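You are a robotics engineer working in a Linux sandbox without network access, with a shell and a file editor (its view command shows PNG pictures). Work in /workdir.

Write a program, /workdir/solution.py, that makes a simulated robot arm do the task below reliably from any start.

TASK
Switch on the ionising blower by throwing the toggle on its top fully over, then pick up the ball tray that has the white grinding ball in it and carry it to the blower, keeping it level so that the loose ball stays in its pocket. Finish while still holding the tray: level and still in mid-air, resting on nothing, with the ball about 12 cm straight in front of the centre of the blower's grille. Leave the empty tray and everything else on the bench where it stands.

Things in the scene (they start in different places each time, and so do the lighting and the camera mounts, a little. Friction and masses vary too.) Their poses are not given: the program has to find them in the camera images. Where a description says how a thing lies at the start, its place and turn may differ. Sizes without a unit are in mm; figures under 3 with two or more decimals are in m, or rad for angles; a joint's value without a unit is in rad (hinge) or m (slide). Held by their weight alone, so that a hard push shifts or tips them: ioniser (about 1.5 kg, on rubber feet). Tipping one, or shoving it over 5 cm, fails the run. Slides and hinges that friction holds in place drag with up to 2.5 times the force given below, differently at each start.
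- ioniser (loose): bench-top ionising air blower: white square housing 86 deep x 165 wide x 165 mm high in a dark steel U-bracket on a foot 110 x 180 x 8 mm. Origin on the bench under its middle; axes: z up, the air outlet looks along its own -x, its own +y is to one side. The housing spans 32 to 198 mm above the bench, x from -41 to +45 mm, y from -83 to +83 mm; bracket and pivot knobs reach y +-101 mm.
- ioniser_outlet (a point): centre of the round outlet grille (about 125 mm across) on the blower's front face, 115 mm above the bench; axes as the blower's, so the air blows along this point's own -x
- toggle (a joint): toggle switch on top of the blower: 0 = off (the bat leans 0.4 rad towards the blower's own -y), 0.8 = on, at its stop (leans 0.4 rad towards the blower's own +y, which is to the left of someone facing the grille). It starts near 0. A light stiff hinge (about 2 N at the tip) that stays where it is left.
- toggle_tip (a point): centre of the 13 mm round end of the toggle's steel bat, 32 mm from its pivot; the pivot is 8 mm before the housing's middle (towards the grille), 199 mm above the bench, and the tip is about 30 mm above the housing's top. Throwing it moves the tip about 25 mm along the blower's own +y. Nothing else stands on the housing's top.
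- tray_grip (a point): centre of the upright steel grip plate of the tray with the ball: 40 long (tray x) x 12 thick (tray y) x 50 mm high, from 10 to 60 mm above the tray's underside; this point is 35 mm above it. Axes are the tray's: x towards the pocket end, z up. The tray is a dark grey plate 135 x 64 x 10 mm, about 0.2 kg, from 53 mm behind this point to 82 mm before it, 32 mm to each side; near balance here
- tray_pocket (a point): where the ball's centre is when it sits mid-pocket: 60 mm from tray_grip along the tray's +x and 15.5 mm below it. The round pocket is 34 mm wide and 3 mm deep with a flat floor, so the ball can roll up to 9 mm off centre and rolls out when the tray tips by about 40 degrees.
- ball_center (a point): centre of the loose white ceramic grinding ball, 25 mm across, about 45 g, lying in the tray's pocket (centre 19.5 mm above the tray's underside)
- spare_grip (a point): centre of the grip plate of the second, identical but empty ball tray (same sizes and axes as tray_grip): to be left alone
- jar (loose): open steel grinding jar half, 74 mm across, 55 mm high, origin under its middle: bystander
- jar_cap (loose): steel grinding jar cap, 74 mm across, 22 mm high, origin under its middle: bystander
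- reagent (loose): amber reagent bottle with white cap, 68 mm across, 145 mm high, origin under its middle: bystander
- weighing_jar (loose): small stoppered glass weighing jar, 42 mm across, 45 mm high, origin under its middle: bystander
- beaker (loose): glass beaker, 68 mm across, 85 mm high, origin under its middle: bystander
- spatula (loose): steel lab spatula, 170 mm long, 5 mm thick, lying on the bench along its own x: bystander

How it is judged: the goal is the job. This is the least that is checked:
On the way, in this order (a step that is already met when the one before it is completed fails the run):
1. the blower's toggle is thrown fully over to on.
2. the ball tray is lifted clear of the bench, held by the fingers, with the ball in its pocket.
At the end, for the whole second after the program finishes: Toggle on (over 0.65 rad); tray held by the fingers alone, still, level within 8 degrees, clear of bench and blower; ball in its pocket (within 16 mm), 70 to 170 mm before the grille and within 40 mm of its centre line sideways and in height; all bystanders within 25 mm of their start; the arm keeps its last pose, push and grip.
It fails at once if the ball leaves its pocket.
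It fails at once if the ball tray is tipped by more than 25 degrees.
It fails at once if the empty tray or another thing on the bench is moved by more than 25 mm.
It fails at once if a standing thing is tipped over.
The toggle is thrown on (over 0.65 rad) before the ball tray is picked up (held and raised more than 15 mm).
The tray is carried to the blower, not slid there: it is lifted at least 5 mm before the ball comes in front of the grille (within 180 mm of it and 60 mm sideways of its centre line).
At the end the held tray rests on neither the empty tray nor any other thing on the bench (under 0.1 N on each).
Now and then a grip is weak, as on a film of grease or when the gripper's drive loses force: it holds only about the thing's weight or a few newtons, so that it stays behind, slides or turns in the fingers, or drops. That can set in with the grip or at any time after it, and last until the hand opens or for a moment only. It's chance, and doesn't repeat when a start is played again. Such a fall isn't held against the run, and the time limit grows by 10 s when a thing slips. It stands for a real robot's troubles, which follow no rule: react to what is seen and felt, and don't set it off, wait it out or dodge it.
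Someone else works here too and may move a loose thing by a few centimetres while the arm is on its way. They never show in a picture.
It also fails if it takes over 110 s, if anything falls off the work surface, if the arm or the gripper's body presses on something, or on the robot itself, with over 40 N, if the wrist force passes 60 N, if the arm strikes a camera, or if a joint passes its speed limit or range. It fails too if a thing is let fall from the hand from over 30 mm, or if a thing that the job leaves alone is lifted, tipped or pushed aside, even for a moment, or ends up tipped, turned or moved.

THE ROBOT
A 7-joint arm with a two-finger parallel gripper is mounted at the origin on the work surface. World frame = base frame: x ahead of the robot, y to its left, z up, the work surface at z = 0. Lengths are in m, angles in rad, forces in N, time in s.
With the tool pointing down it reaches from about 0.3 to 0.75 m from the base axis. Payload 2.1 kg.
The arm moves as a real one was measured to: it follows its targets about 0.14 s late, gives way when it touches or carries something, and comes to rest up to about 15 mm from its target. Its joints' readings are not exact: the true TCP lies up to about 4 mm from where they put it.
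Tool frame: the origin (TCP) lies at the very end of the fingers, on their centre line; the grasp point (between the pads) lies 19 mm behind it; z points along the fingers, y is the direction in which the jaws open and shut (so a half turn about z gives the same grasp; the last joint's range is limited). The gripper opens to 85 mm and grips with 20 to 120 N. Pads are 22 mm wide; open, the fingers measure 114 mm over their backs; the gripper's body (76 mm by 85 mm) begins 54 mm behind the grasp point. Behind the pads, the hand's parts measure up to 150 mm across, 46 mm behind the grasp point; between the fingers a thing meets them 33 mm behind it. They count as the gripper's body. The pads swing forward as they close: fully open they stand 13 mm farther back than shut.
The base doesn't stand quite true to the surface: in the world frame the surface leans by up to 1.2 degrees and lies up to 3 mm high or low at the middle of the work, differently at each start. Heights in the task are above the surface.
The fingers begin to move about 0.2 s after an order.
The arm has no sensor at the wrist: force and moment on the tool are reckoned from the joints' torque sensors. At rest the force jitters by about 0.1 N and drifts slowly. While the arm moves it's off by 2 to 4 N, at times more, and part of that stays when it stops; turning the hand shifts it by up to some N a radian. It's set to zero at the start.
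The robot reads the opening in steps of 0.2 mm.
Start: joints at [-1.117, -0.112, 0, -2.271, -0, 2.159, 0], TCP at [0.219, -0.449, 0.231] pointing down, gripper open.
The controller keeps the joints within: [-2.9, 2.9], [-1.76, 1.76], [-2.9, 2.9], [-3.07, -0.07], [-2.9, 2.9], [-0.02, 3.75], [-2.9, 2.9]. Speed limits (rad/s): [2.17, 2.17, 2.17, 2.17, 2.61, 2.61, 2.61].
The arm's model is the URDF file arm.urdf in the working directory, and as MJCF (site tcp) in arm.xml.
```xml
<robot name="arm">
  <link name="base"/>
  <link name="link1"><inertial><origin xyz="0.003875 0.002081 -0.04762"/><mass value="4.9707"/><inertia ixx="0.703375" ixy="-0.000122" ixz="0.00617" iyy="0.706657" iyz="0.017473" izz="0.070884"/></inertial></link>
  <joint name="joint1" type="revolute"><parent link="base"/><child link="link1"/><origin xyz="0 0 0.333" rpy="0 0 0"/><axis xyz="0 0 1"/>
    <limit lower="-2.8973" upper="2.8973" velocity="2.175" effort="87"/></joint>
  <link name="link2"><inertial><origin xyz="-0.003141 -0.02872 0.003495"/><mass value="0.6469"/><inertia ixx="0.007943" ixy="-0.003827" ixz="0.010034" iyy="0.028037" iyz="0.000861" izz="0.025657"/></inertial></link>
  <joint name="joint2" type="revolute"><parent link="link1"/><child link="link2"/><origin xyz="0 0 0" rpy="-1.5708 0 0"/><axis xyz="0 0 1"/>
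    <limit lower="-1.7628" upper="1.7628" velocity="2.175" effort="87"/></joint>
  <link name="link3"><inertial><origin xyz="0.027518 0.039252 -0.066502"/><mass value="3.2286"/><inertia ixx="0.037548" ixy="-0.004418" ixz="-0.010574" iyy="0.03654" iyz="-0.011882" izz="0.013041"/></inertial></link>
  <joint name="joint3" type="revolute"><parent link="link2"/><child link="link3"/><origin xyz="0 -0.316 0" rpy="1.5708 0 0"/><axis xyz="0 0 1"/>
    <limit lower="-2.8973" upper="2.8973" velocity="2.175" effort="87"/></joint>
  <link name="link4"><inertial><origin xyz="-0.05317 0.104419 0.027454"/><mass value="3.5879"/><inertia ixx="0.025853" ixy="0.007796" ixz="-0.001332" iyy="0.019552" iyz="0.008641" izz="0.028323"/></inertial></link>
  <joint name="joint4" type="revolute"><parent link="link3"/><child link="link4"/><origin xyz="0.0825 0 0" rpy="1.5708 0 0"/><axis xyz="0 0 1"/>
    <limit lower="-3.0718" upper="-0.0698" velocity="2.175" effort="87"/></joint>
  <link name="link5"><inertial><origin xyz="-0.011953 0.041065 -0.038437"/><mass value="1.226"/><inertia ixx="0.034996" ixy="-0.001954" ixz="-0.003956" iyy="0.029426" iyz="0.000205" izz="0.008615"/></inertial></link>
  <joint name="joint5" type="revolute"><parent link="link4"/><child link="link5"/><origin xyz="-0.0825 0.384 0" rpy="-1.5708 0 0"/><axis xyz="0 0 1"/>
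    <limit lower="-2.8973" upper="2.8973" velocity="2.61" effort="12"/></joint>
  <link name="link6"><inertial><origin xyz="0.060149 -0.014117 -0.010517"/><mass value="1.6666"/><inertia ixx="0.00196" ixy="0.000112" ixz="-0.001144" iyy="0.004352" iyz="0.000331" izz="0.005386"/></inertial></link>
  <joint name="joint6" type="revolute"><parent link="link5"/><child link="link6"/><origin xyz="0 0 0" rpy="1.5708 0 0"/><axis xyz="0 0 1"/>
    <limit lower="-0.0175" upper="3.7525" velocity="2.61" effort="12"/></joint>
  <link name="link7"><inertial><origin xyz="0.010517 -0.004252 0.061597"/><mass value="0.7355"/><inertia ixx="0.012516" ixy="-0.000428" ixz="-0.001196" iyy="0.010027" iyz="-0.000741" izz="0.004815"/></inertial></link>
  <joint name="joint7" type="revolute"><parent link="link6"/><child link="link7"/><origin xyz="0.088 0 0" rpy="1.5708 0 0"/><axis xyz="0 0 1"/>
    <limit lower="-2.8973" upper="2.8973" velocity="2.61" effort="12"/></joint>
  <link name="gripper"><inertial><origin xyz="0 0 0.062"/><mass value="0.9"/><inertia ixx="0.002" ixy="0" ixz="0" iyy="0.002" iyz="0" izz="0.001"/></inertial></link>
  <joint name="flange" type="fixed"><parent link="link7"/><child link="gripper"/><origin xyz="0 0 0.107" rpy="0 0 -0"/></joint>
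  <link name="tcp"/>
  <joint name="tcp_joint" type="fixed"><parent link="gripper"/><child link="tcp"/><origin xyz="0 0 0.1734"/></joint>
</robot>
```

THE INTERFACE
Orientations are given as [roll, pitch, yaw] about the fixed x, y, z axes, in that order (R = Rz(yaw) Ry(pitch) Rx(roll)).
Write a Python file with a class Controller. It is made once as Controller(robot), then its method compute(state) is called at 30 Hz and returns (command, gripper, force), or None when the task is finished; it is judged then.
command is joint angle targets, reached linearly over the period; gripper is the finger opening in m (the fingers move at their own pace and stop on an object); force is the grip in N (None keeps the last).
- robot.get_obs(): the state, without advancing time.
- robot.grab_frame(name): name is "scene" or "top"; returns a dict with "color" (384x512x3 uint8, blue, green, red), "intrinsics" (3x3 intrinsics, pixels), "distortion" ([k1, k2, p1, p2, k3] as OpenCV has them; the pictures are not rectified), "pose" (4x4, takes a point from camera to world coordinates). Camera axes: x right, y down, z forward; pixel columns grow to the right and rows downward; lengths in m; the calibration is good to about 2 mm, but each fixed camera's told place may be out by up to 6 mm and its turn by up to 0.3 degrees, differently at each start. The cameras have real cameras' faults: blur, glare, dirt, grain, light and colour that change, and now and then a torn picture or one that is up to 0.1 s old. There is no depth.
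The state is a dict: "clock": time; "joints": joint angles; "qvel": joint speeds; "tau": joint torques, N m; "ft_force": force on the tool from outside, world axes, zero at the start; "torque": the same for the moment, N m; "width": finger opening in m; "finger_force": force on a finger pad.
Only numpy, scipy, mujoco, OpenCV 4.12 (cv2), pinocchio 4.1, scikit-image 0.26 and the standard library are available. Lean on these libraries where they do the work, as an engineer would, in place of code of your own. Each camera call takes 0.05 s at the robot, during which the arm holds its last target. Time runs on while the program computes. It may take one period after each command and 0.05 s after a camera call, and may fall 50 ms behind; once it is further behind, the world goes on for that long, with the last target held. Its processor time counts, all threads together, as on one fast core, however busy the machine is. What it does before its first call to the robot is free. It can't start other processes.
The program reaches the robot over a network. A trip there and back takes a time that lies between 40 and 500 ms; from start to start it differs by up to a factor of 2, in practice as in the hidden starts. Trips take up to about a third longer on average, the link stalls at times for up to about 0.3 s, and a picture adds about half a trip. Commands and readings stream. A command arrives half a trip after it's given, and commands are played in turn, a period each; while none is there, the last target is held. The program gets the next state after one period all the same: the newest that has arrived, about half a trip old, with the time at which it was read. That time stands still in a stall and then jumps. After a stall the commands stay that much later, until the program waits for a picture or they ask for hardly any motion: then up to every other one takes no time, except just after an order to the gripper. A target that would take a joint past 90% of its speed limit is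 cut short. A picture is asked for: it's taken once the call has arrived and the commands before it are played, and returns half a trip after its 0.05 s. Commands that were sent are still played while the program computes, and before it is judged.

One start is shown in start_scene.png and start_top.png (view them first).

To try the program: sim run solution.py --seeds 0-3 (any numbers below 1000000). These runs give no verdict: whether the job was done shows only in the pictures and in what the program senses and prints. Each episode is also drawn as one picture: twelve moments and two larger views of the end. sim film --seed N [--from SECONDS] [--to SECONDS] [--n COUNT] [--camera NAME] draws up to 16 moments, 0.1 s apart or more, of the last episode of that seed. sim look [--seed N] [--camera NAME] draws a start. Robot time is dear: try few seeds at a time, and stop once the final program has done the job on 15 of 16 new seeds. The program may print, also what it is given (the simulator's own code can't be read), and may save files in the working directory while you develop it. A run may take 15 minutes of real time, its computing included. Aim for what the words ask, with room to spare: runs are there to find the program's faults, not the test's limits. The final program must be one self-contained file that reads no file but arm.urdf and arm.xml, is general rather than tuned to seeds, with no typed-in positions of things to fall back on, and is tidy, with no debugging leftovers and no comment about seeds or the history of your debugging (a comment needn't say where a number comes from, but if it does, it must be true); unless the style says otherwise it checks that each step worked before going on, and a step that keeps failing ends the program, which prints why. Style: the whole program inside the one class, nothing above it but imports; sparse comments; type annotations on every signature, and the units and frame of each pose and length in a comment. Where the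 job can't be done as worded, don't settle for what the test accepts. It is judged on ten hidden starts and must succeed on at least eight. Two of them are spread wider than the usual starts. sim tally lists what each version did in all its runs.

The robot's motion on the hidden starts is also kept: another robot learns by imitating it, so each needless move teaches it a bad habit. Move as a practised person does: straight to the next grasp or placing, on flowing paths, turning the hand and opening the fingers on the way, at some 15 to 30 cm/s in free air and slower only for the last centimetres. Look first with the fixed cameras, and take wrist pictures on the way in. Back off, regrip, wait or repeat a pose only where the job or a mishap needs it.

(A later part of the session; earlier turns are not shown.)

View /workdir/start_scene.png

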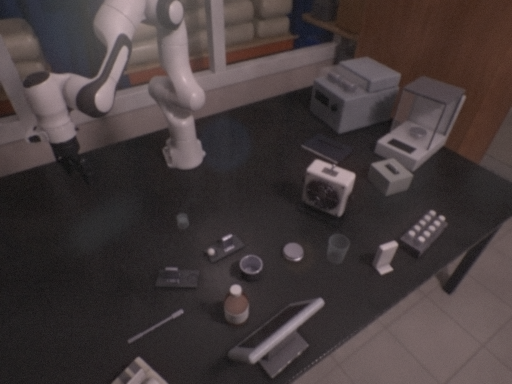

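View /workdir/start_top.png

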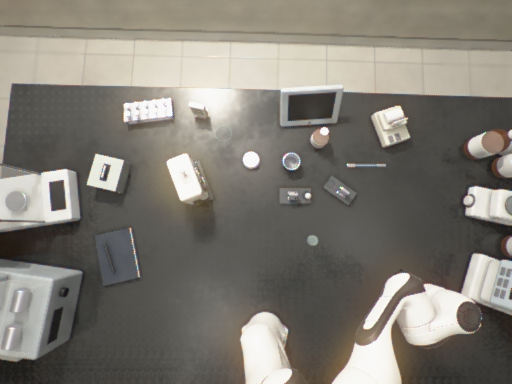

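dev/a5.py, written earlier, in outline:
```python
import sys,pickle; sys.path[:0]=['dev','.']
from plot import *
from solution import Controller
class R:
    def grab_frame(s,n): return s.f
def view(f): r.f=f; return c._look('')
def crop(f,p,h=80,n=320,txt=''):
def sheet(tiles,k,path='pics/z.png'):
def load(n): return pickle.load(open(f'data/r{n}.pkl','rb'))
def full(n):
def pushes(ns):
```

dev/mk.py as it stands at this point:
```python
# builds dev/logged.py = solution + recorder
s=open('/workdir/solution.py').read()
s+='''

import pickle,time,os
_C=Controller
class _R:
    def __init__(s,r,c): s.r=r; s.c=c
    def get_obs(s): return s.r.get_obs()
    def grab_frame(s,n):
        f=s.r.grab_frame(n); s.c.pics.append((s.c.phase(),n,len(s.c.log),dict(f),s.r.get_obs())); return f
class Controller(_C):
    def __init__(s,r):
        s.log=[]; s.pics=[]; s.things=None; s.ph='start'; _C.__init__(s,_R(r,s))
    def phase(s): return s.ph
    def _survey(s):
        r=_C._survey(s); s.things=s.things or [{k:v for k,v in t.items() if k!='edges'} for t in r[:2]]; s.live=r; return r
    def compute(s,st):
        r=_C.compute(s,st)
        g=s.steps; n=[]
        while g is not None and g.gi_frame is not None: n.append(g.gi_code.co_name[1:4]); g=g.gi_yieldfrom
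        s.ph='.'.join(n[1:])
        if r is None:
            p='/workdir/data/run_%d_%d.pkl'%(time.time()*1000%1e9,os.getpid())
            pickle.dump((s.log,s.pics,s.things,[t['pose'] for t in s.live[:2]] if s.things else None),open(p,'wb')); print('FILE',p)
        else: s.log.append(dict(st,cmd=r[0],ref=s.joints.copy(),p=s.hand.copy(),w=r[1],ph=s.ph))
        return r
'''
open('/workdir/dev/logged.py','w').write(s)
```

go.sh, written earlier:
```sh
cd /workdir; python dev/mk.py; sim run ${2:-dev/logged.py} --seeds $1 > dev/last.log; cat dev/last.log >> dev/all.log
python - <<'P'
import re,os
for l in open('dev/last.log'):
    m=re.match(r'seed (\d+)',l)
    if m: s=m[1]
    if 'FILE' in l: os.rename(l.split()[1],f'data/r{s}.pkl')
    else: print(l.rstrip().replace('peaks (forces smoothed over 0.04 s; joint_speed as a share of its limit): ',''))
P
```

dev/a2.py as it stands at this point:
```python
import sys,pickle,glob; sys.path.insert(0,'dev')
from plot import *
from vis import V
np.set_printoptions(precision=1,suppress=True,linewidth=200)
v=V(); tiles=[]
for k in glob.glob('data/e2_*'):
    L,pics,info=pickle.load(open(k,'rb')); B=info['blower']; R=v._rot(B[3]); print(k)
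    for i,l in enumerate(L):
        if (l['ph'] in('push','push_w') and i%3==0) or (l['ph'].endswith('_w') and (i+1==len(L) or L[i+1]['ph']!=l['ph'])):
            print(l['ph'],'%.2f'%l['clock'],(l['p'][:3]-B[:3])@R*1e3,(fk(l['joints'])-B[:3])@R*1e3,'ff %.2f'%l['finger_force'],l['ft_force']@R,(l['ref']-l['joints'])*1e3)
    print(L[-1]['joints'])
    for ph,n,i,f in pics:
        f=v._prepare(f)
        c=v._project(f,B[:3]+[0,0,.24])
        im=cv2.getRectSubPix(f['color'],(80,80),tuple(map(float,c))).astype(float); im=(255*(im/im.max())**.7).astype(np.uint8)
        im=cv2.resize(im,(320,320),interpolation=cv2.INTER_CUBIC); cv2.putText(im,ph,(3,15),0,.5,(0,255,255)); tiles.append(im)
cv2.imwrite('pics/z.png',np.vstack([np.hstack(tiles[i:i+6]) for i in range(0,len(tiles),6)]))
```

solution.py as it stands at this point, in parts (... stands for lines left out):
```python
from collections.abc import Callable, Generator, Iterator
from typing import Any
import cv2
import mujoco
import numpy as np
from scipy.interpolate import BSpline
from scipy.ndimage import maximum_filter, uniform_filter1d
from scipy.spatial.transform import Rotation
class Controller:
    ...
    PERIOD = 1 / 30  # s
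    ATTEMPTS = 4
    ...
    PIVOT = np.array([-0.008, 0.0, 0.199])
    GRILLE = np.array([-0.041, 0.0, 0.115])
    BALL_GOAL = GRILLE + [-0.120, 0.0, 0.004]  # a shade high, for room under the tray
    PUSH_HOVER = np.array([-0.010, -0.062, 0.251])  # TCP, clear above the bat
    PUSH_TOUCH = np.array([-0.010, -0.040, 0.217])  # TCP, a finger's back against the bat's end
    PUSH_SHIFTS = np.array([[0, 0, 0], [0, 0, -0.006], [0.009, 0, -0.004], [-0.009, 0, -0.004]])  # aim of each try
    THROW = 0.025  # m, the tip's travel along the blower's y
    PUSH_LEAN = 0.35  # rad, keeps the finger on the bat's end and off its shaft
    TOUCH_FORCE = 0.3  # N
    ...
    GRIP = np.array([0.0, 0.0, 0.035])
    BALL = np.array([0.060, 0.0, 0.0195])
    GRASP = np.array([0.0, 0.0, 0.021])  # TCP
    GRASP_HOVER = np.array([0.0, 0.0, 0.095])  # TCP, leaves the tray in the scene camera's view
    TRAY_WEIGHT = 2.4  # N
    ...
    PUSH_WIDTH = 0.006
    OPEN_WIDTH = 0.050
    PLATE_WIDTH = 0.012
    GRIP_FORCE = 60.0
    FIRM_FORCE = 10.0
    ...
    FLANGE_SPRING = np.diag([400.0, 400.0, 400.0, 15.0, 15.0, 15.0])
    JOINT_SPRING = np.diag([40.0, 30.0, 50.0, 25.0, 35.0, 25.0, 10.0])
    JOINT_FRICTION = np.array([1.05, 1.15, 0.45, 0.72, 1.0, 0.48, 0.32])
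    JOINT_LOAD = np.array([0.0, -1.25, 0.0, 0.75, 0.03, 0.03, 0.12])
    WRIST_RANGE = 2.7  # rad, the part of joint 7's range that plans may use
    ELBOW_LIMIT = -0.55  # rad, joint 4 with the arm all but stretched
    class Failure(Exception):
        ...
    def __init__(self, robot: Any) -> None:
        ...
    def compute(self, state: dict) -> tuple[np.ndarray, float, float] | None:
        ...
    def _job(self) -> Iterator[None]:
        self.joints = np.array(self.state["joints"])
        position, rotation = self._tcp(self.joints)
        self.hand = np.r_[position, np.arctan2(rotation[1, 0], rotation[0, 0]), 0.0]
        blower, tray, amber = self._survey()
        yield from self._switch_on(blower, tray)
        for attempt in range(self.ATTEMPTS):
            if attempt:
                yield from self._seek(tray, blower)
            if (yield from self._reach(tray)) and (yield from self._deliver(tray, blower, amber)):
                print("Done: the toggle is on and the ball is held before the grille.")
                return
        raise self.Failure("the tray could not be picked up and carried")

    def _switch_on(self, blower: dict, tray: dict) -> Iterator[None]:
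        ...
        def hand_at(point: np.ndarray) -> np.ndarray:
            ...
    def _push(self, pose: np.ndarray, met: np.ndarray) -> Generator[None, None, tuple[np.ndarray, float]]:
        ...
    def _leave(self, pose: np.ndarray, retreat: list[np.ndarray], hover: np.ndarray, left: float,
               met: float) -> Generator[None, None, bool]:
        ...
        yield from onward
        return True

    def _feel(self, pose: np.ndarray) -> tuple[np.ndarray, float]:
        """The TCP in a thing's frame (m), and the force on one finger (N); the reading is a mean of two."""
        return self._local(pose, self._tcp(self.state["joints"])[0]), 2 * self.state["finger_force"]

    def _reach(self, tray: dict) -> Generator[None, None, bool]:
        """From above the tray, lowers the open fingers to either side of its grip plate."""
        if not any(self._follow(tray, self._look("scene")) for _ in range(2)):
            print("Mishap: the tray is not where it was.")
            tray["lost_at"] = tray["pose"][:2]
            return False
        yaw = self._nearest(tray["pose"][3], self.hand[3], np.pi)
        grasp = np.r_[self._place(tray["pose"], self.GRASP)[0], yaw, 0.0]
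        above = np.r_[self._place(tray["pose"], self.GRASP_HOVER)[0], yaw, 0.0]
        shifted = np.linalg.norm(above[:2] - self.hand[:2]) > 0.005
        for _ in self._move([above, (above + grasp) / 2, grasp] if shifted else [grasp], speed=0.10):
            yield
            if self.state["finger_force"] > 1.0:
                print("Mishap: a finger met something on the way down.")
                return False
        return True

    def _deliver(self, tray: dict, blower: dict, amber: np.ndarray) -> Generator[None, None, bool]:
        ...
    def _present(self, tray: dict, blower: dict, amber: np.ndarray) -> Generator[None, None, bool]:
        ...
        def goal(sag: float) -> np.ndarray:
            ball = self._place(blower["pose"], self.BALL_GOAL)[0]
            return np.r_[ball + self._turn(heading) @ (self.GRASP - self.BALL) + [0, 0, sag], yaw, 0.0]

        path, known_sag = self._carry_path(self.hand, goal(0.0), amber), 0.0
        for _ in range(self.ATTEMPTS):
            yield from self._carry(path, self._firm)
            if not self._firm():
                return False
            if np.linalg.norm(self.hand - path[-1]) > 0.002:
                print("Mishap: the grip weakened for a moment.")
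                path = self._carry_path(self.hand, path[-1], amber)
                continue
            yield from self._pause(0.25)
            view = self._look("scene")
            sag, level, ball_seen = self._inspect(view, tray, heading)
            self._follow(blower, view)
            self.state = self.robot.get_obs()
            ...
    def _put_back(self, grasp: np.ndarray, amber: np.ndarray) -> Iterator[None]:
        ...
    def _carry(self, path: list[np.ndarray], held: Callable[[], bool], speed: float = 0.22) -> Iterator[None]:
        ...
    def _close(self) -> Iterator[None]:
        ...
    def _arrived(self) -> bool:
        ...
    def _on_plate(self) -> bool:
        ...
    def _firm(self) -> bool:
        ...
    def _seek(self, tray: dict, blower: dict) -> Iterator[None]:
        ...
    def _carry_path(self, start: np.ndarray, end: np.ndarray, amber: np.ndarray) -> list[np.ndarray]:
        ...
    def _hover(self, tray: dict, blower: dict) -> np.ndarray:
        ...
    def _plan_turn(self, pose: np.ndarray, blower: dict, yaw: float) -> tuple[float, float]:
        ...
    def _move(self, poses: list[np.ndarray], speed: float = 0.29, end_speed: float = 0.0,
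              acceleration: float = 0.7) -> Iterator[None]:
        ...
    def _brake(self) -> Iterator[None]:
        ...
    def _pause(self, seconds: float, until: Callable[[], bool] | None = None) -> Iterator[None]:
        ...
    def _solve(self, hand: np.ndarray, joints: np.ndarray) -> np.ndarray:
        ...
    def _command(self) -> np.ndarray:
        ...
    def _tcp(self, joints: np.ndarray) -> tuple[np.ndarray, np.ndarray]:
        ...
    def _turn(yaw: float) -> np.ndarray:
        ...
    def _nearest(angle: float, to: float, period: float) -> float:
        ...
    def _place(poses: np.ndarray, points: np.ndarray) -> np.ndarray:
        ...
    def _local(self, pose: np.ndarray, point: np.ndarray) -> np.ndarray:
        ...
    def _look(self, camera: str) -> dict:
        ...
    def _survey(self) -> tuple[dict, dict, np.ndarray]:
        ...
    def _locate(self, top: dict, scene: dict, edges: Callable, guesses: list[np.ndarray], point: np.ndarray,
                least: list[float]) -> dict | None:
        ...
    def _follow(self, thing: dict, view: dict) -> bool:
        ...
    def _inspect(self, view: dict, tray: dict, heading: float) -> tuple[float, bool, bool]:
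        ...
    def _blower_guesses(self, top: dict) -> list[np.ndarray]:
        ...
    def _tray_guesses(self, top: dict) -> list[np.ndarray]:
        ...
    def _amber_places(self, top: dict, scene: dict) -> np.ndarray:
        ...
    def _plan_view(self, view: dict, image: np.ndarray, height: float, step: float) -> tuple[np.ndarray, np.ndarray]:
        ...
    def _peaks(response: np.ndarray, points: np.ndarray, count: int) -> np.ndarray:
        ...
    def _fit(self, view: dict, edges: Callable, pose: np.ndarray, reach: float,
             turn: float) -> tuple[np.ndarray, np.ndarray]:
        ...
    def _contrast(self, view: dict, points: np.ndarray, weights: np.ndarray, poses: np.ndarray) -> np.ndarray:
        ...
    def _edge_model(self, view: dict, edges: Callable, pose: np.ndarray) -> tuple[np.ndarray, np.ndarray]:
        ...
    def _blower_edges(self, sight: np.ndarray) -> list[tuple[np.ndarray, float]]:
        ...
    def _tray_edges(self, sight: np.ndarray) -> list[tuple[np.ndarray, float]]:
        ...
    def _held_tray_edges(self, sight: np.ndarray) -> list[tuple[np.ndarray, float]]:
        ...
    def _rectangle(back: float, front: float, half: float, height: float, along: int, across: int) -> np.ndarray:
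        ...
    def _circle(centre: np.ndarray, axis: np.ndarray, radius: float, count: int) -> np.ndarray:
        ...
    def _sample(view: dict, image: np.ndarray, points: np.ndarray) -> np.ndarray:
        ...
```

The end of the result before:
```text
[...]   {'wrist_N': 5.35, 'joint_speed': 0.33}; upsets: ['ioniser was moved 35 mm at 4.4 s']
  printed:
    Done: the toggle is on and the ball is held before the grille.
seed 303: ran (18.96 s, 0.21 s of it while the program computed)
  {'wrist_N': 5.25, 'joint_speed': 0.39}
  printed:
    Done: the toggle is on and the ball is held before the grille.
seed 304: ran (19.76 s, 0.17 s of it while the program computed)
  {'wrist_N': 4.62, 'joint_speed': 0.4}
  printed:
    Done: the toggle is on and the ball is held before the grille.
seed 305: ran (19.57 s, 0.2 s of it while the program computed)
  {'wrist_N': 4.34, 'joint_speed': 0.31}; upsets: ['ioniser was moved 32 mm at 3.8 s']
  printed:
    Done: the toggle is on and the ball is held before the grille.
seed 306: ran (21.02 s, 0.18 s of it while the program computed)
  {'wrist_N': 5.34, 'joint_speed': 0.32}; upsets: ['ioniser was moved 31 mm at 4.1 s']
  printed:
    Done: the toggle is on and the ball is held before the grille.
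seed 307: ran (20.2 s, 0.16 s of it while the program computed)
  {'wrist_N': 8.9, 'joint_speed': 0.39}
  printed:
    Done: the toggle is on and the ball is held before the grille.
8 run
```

```bash
cd /workdir; cat > dev/ends.py <<'E'
import cv2,glob,sys,numpy as np
T=[]
for s in sys.argv[1:]:
    im=cv2.imread(sorted(glob.glob(f'pics/film_*_{s}.png'),key=lambda f:int(f.split('_')[1]))[-1])
    a=cv2.resize(im[675:,600:][120:310,250:440],(570,570),interpolation=cv2.INTER_CUBIC); cv2.putText(a,s,(5,25),0,.9,(0,255,255),2); T.append(a)
T+=[0*T[0]]*(-len(T)%3); cv2.imwrite('pics/z.png',np.vstack([np.hstack(T[i:i+3]) for i in range(0,len(T),3)]))
E
python -c "
import sys; sys.path.insert(0,'dev')
from a5 import *
L,pics,th,fin=load(31); print((fin[0]-th[0]['pose'])@np.eye(4)[:,:3]@c._turn(fin[0][3])*1e3,[round(p[4]['clock'],2) for p in pics])
I=[i for i,l in enumerate(L) if 0<l['finger_force']<5 and l['ph'].startswith('swi')]
for i in I[::4]+I[-1:]: print(c._local(fin[0],fk(L[i]['joints']))*1e3,round(2*L[i]['finger_force'],1),end=' | ')
"; python dev/ends.py 31 300 301 302 303 304 305 306 307
```

View /workdir/pics/z.png

```text
[18.4 -3.2  0. ] [0.29, 0.69, 4.79, 11.96, 22.91, 24.33]
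[ -6.2 -36.8 217.5] 0.6 | [ -6.2 -33.9 218.8] 2.0 | [ -6.2 -31.7 219.7] 2.3 | [ -6.2 -28.8 220.6] 2.4 | [ -6.1 -26.4 221.2] 2.4 | [ -6.1 -20.5 222.1] 2.3 | [ -6.1 -16.8 222.1] 2.1 | [ -6.1 -13.8 221.8] 2.0 | [ -6.1 -11.8 221.5] 1.9 | [ -6.1 -11.1 221.3] 1.8 | [ -6.  -10.6 221.3] 2.9 | [ -6.1 -10.5 221.3] 3.1 | [ -6.1 -10.5 221.4] 3.6 | [ -6.1 -10.4 221.4] 3.9 | [ -6.3 -10.6 221.4] 2.5 | [ -6.7 -11.  221.6] 0.1 |
```

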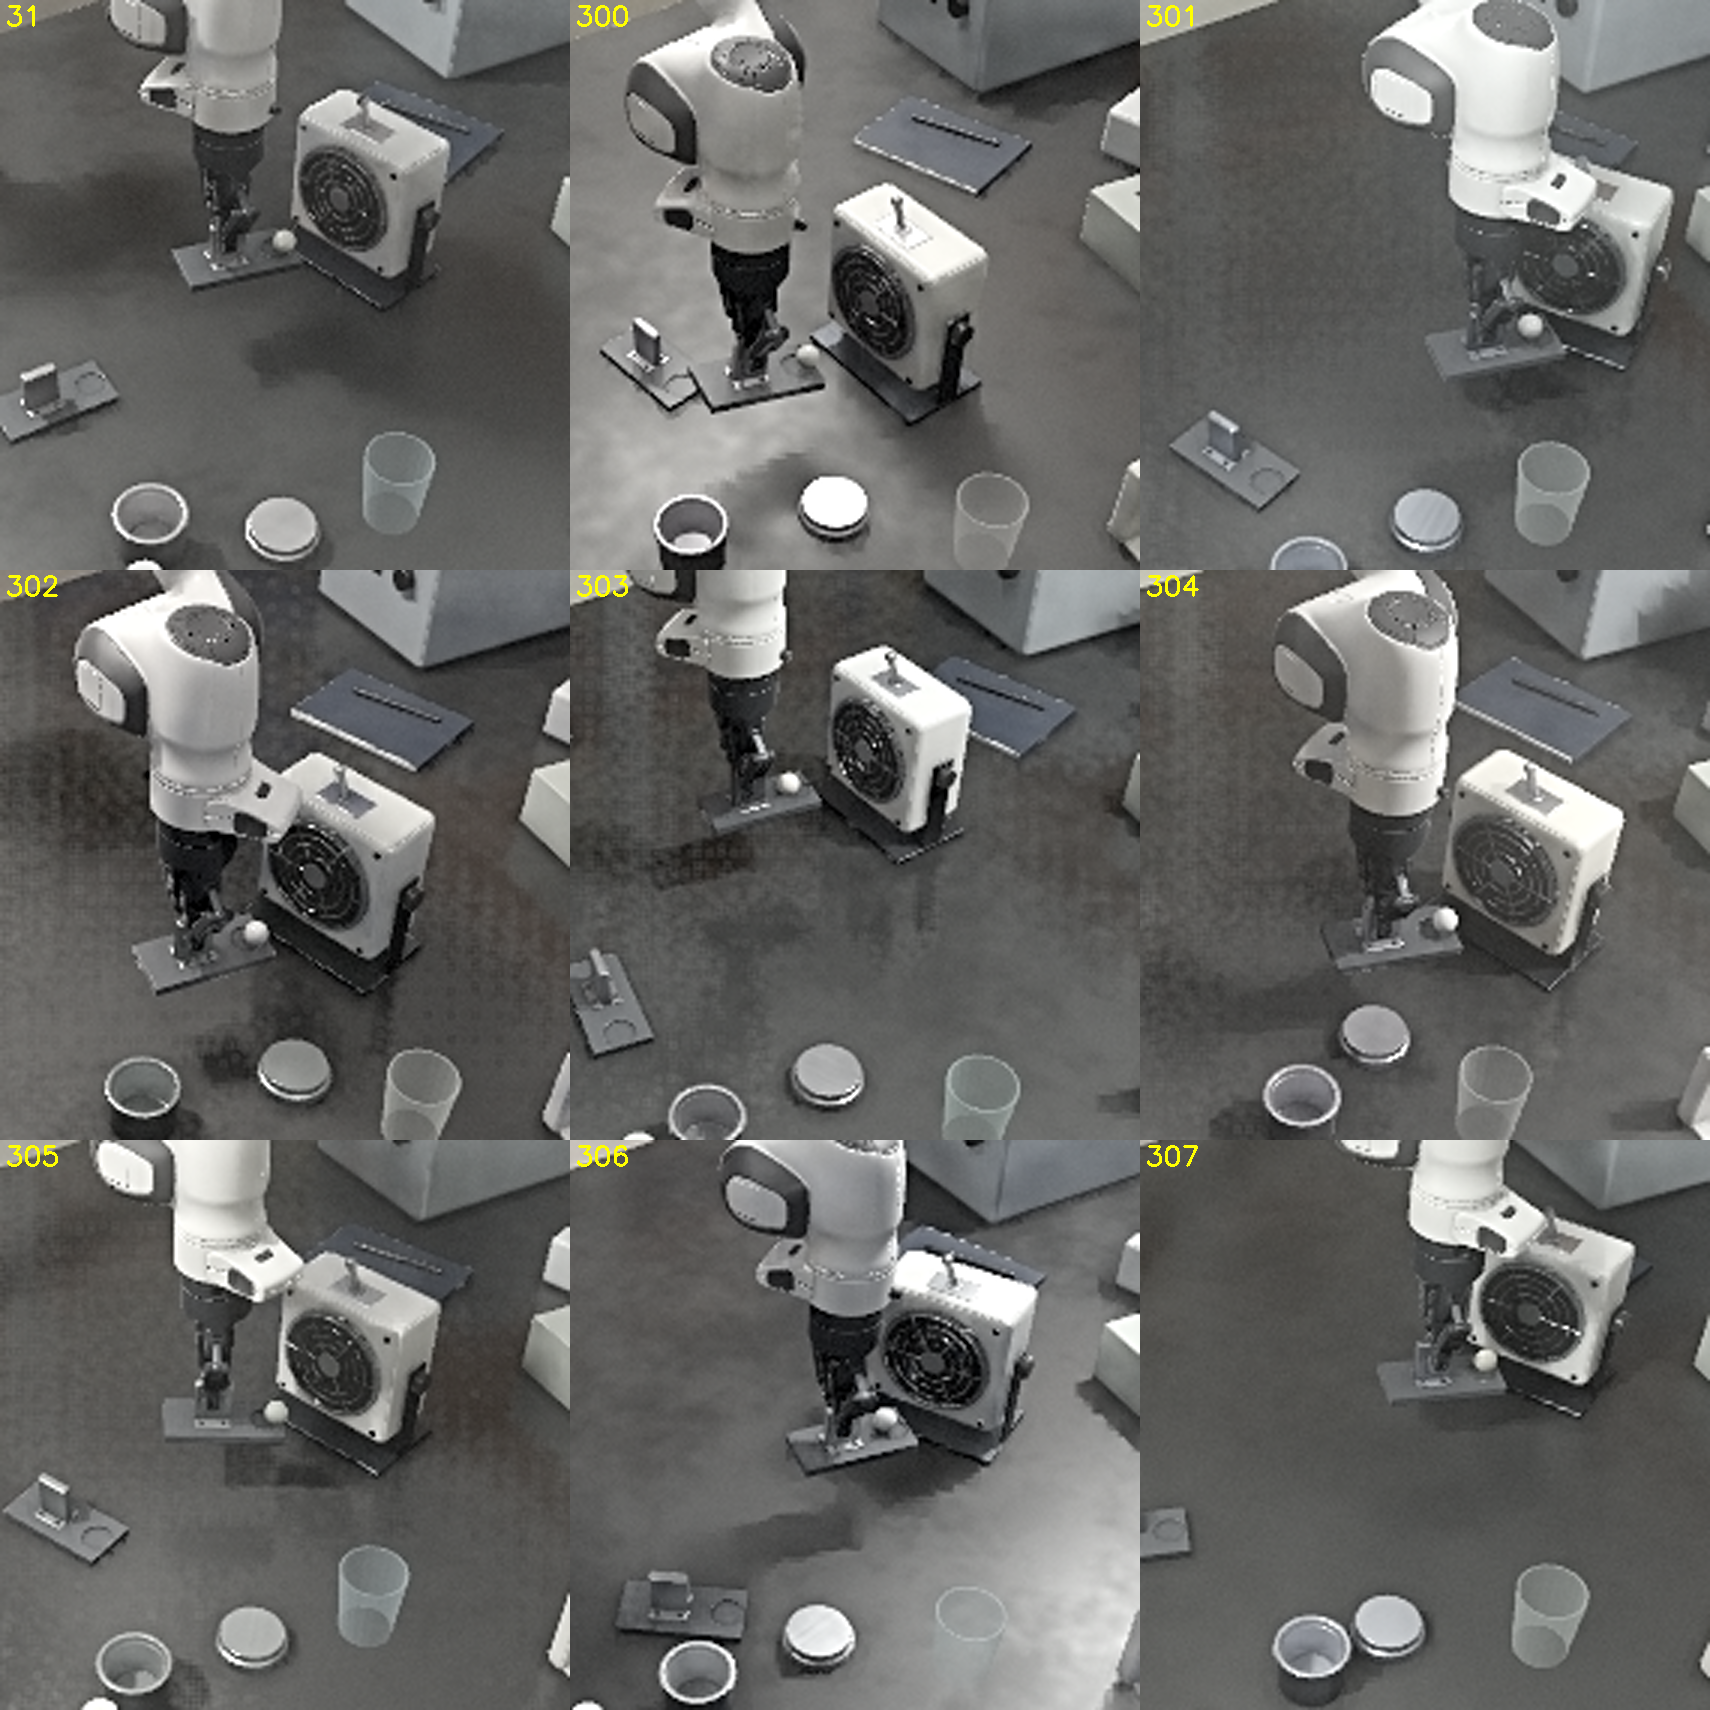

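```bash
cd /workdir; python - <<'E'
s=open('solution.py').read()
def rep(a,b):
    global s
    assert s.count(a)==1,(s.count(a),a); s=s.replace(a,b)
rep("self._reach(tray))","self._reach(tray, blower))"); rep("def _reach(self, tray: dict)","def _reach(self, tray: dict, blower: dict)")
rep('''        if not any(self._follow(tray, self._look("scene")) for _ in range(2)):
''','''        view = self._look("scene")
        self._follow(blower, view)
        if not (self._follow(tray, view) or self._follow(tray, self._look("scene"))):
''')
open('solution.py','w').write(s)
E
python dev/mk.py; sed -i 's/\[\[0.022,0,0\]/[[-0.028,0,0]/' dev/inj.txt; cat dev/logged.py dev/inj.txt > dev/t.py; bash dev/go.sh 12 dev/t.py; sim run solution.py --seeds 400-407 --film | sed 's/peaks (.*): //' | grep -v drawn; python dev/ends.py 12 40{0..7}
```

View /workdir/pics/z.png

```text
seed 12: ran (28.11 s, 0.58 s of it while the program computed)
  {'wrist_N': 6.85, 'joint_speed': 0.34}
  printed:
    Mishap: the toggle did not go fully over.
    Mishap: the tray is held badly; putting it back to grip it anew.
    Done: the toggle is on and the ball is held before the grille.
seed 12 drawn, picture: /workdir/pics/film_96_12.png
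1 run
seed 400: ran (18.11 s, 0.27 s of it while the program computed)
  {'wrist_N': 4.07, 'joint_speed': 0.48}
  printed:
    Done: the toggle is on and the ball is held before the grille.
seed 401: ran (18.67 s, 0.26 s of it while the program computed)
  {'wrist_N': 5.19, 'joint_speed': 0.37}
  printed:
    Done: the toggle is on and the ball is held before the grille.
seed 402: ran (21.23 s, 0.23 s of it while the program computed)
  {'wrist_N': 5.42, 'joint_speed': 0.33}; upsets: ['ioniser was moved 20 mm at 4.7 s']
  printed:
    Done: the toggle is on and the ball is held before the grille.
seed 403: ran (24.44 s, 0.32 s of it while the program computed)
  {'wrist_N': 7.51, 'joint_speed': 0.39}; upsets: ['ioniser was moved 28 mm at 5.6 s']
  printed:
    Mishap: the toggle did not go fully over.
    Done: the toggle is on and the ball is held before the grille.
seed 404: ran (18.42 s, 0.23 s of it while the program computed)
  {'wrist_N': 5.1, 'joint_speed': 0.39}
  printed:
    Done: the toggle is on and the ball is held before the grille.
seed 405: ran (20.35 s, 0.23 s of it while the program computed)
  {'wrist_N': 4.68, 'joint_speed': 0.39}
  printed:
    Done: the toggle is on and the ball is held before the grille.
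seed 406: ran (17.13 s, 0.32 s of it while the program computed)
  {'wrist_N': 7.55, 'joint_speed': 0.41}
  printed:
    Done: the toggle is on and the ball is held before the grille.
seed 407: ran (18.58 s, 0.23 s of it while the program computed)
  {'wrist_N': 5.24, 'joint_speed': 0.32}
  printed:
    Done: the toggle is on and the ball is held before the grille.
8 run
```

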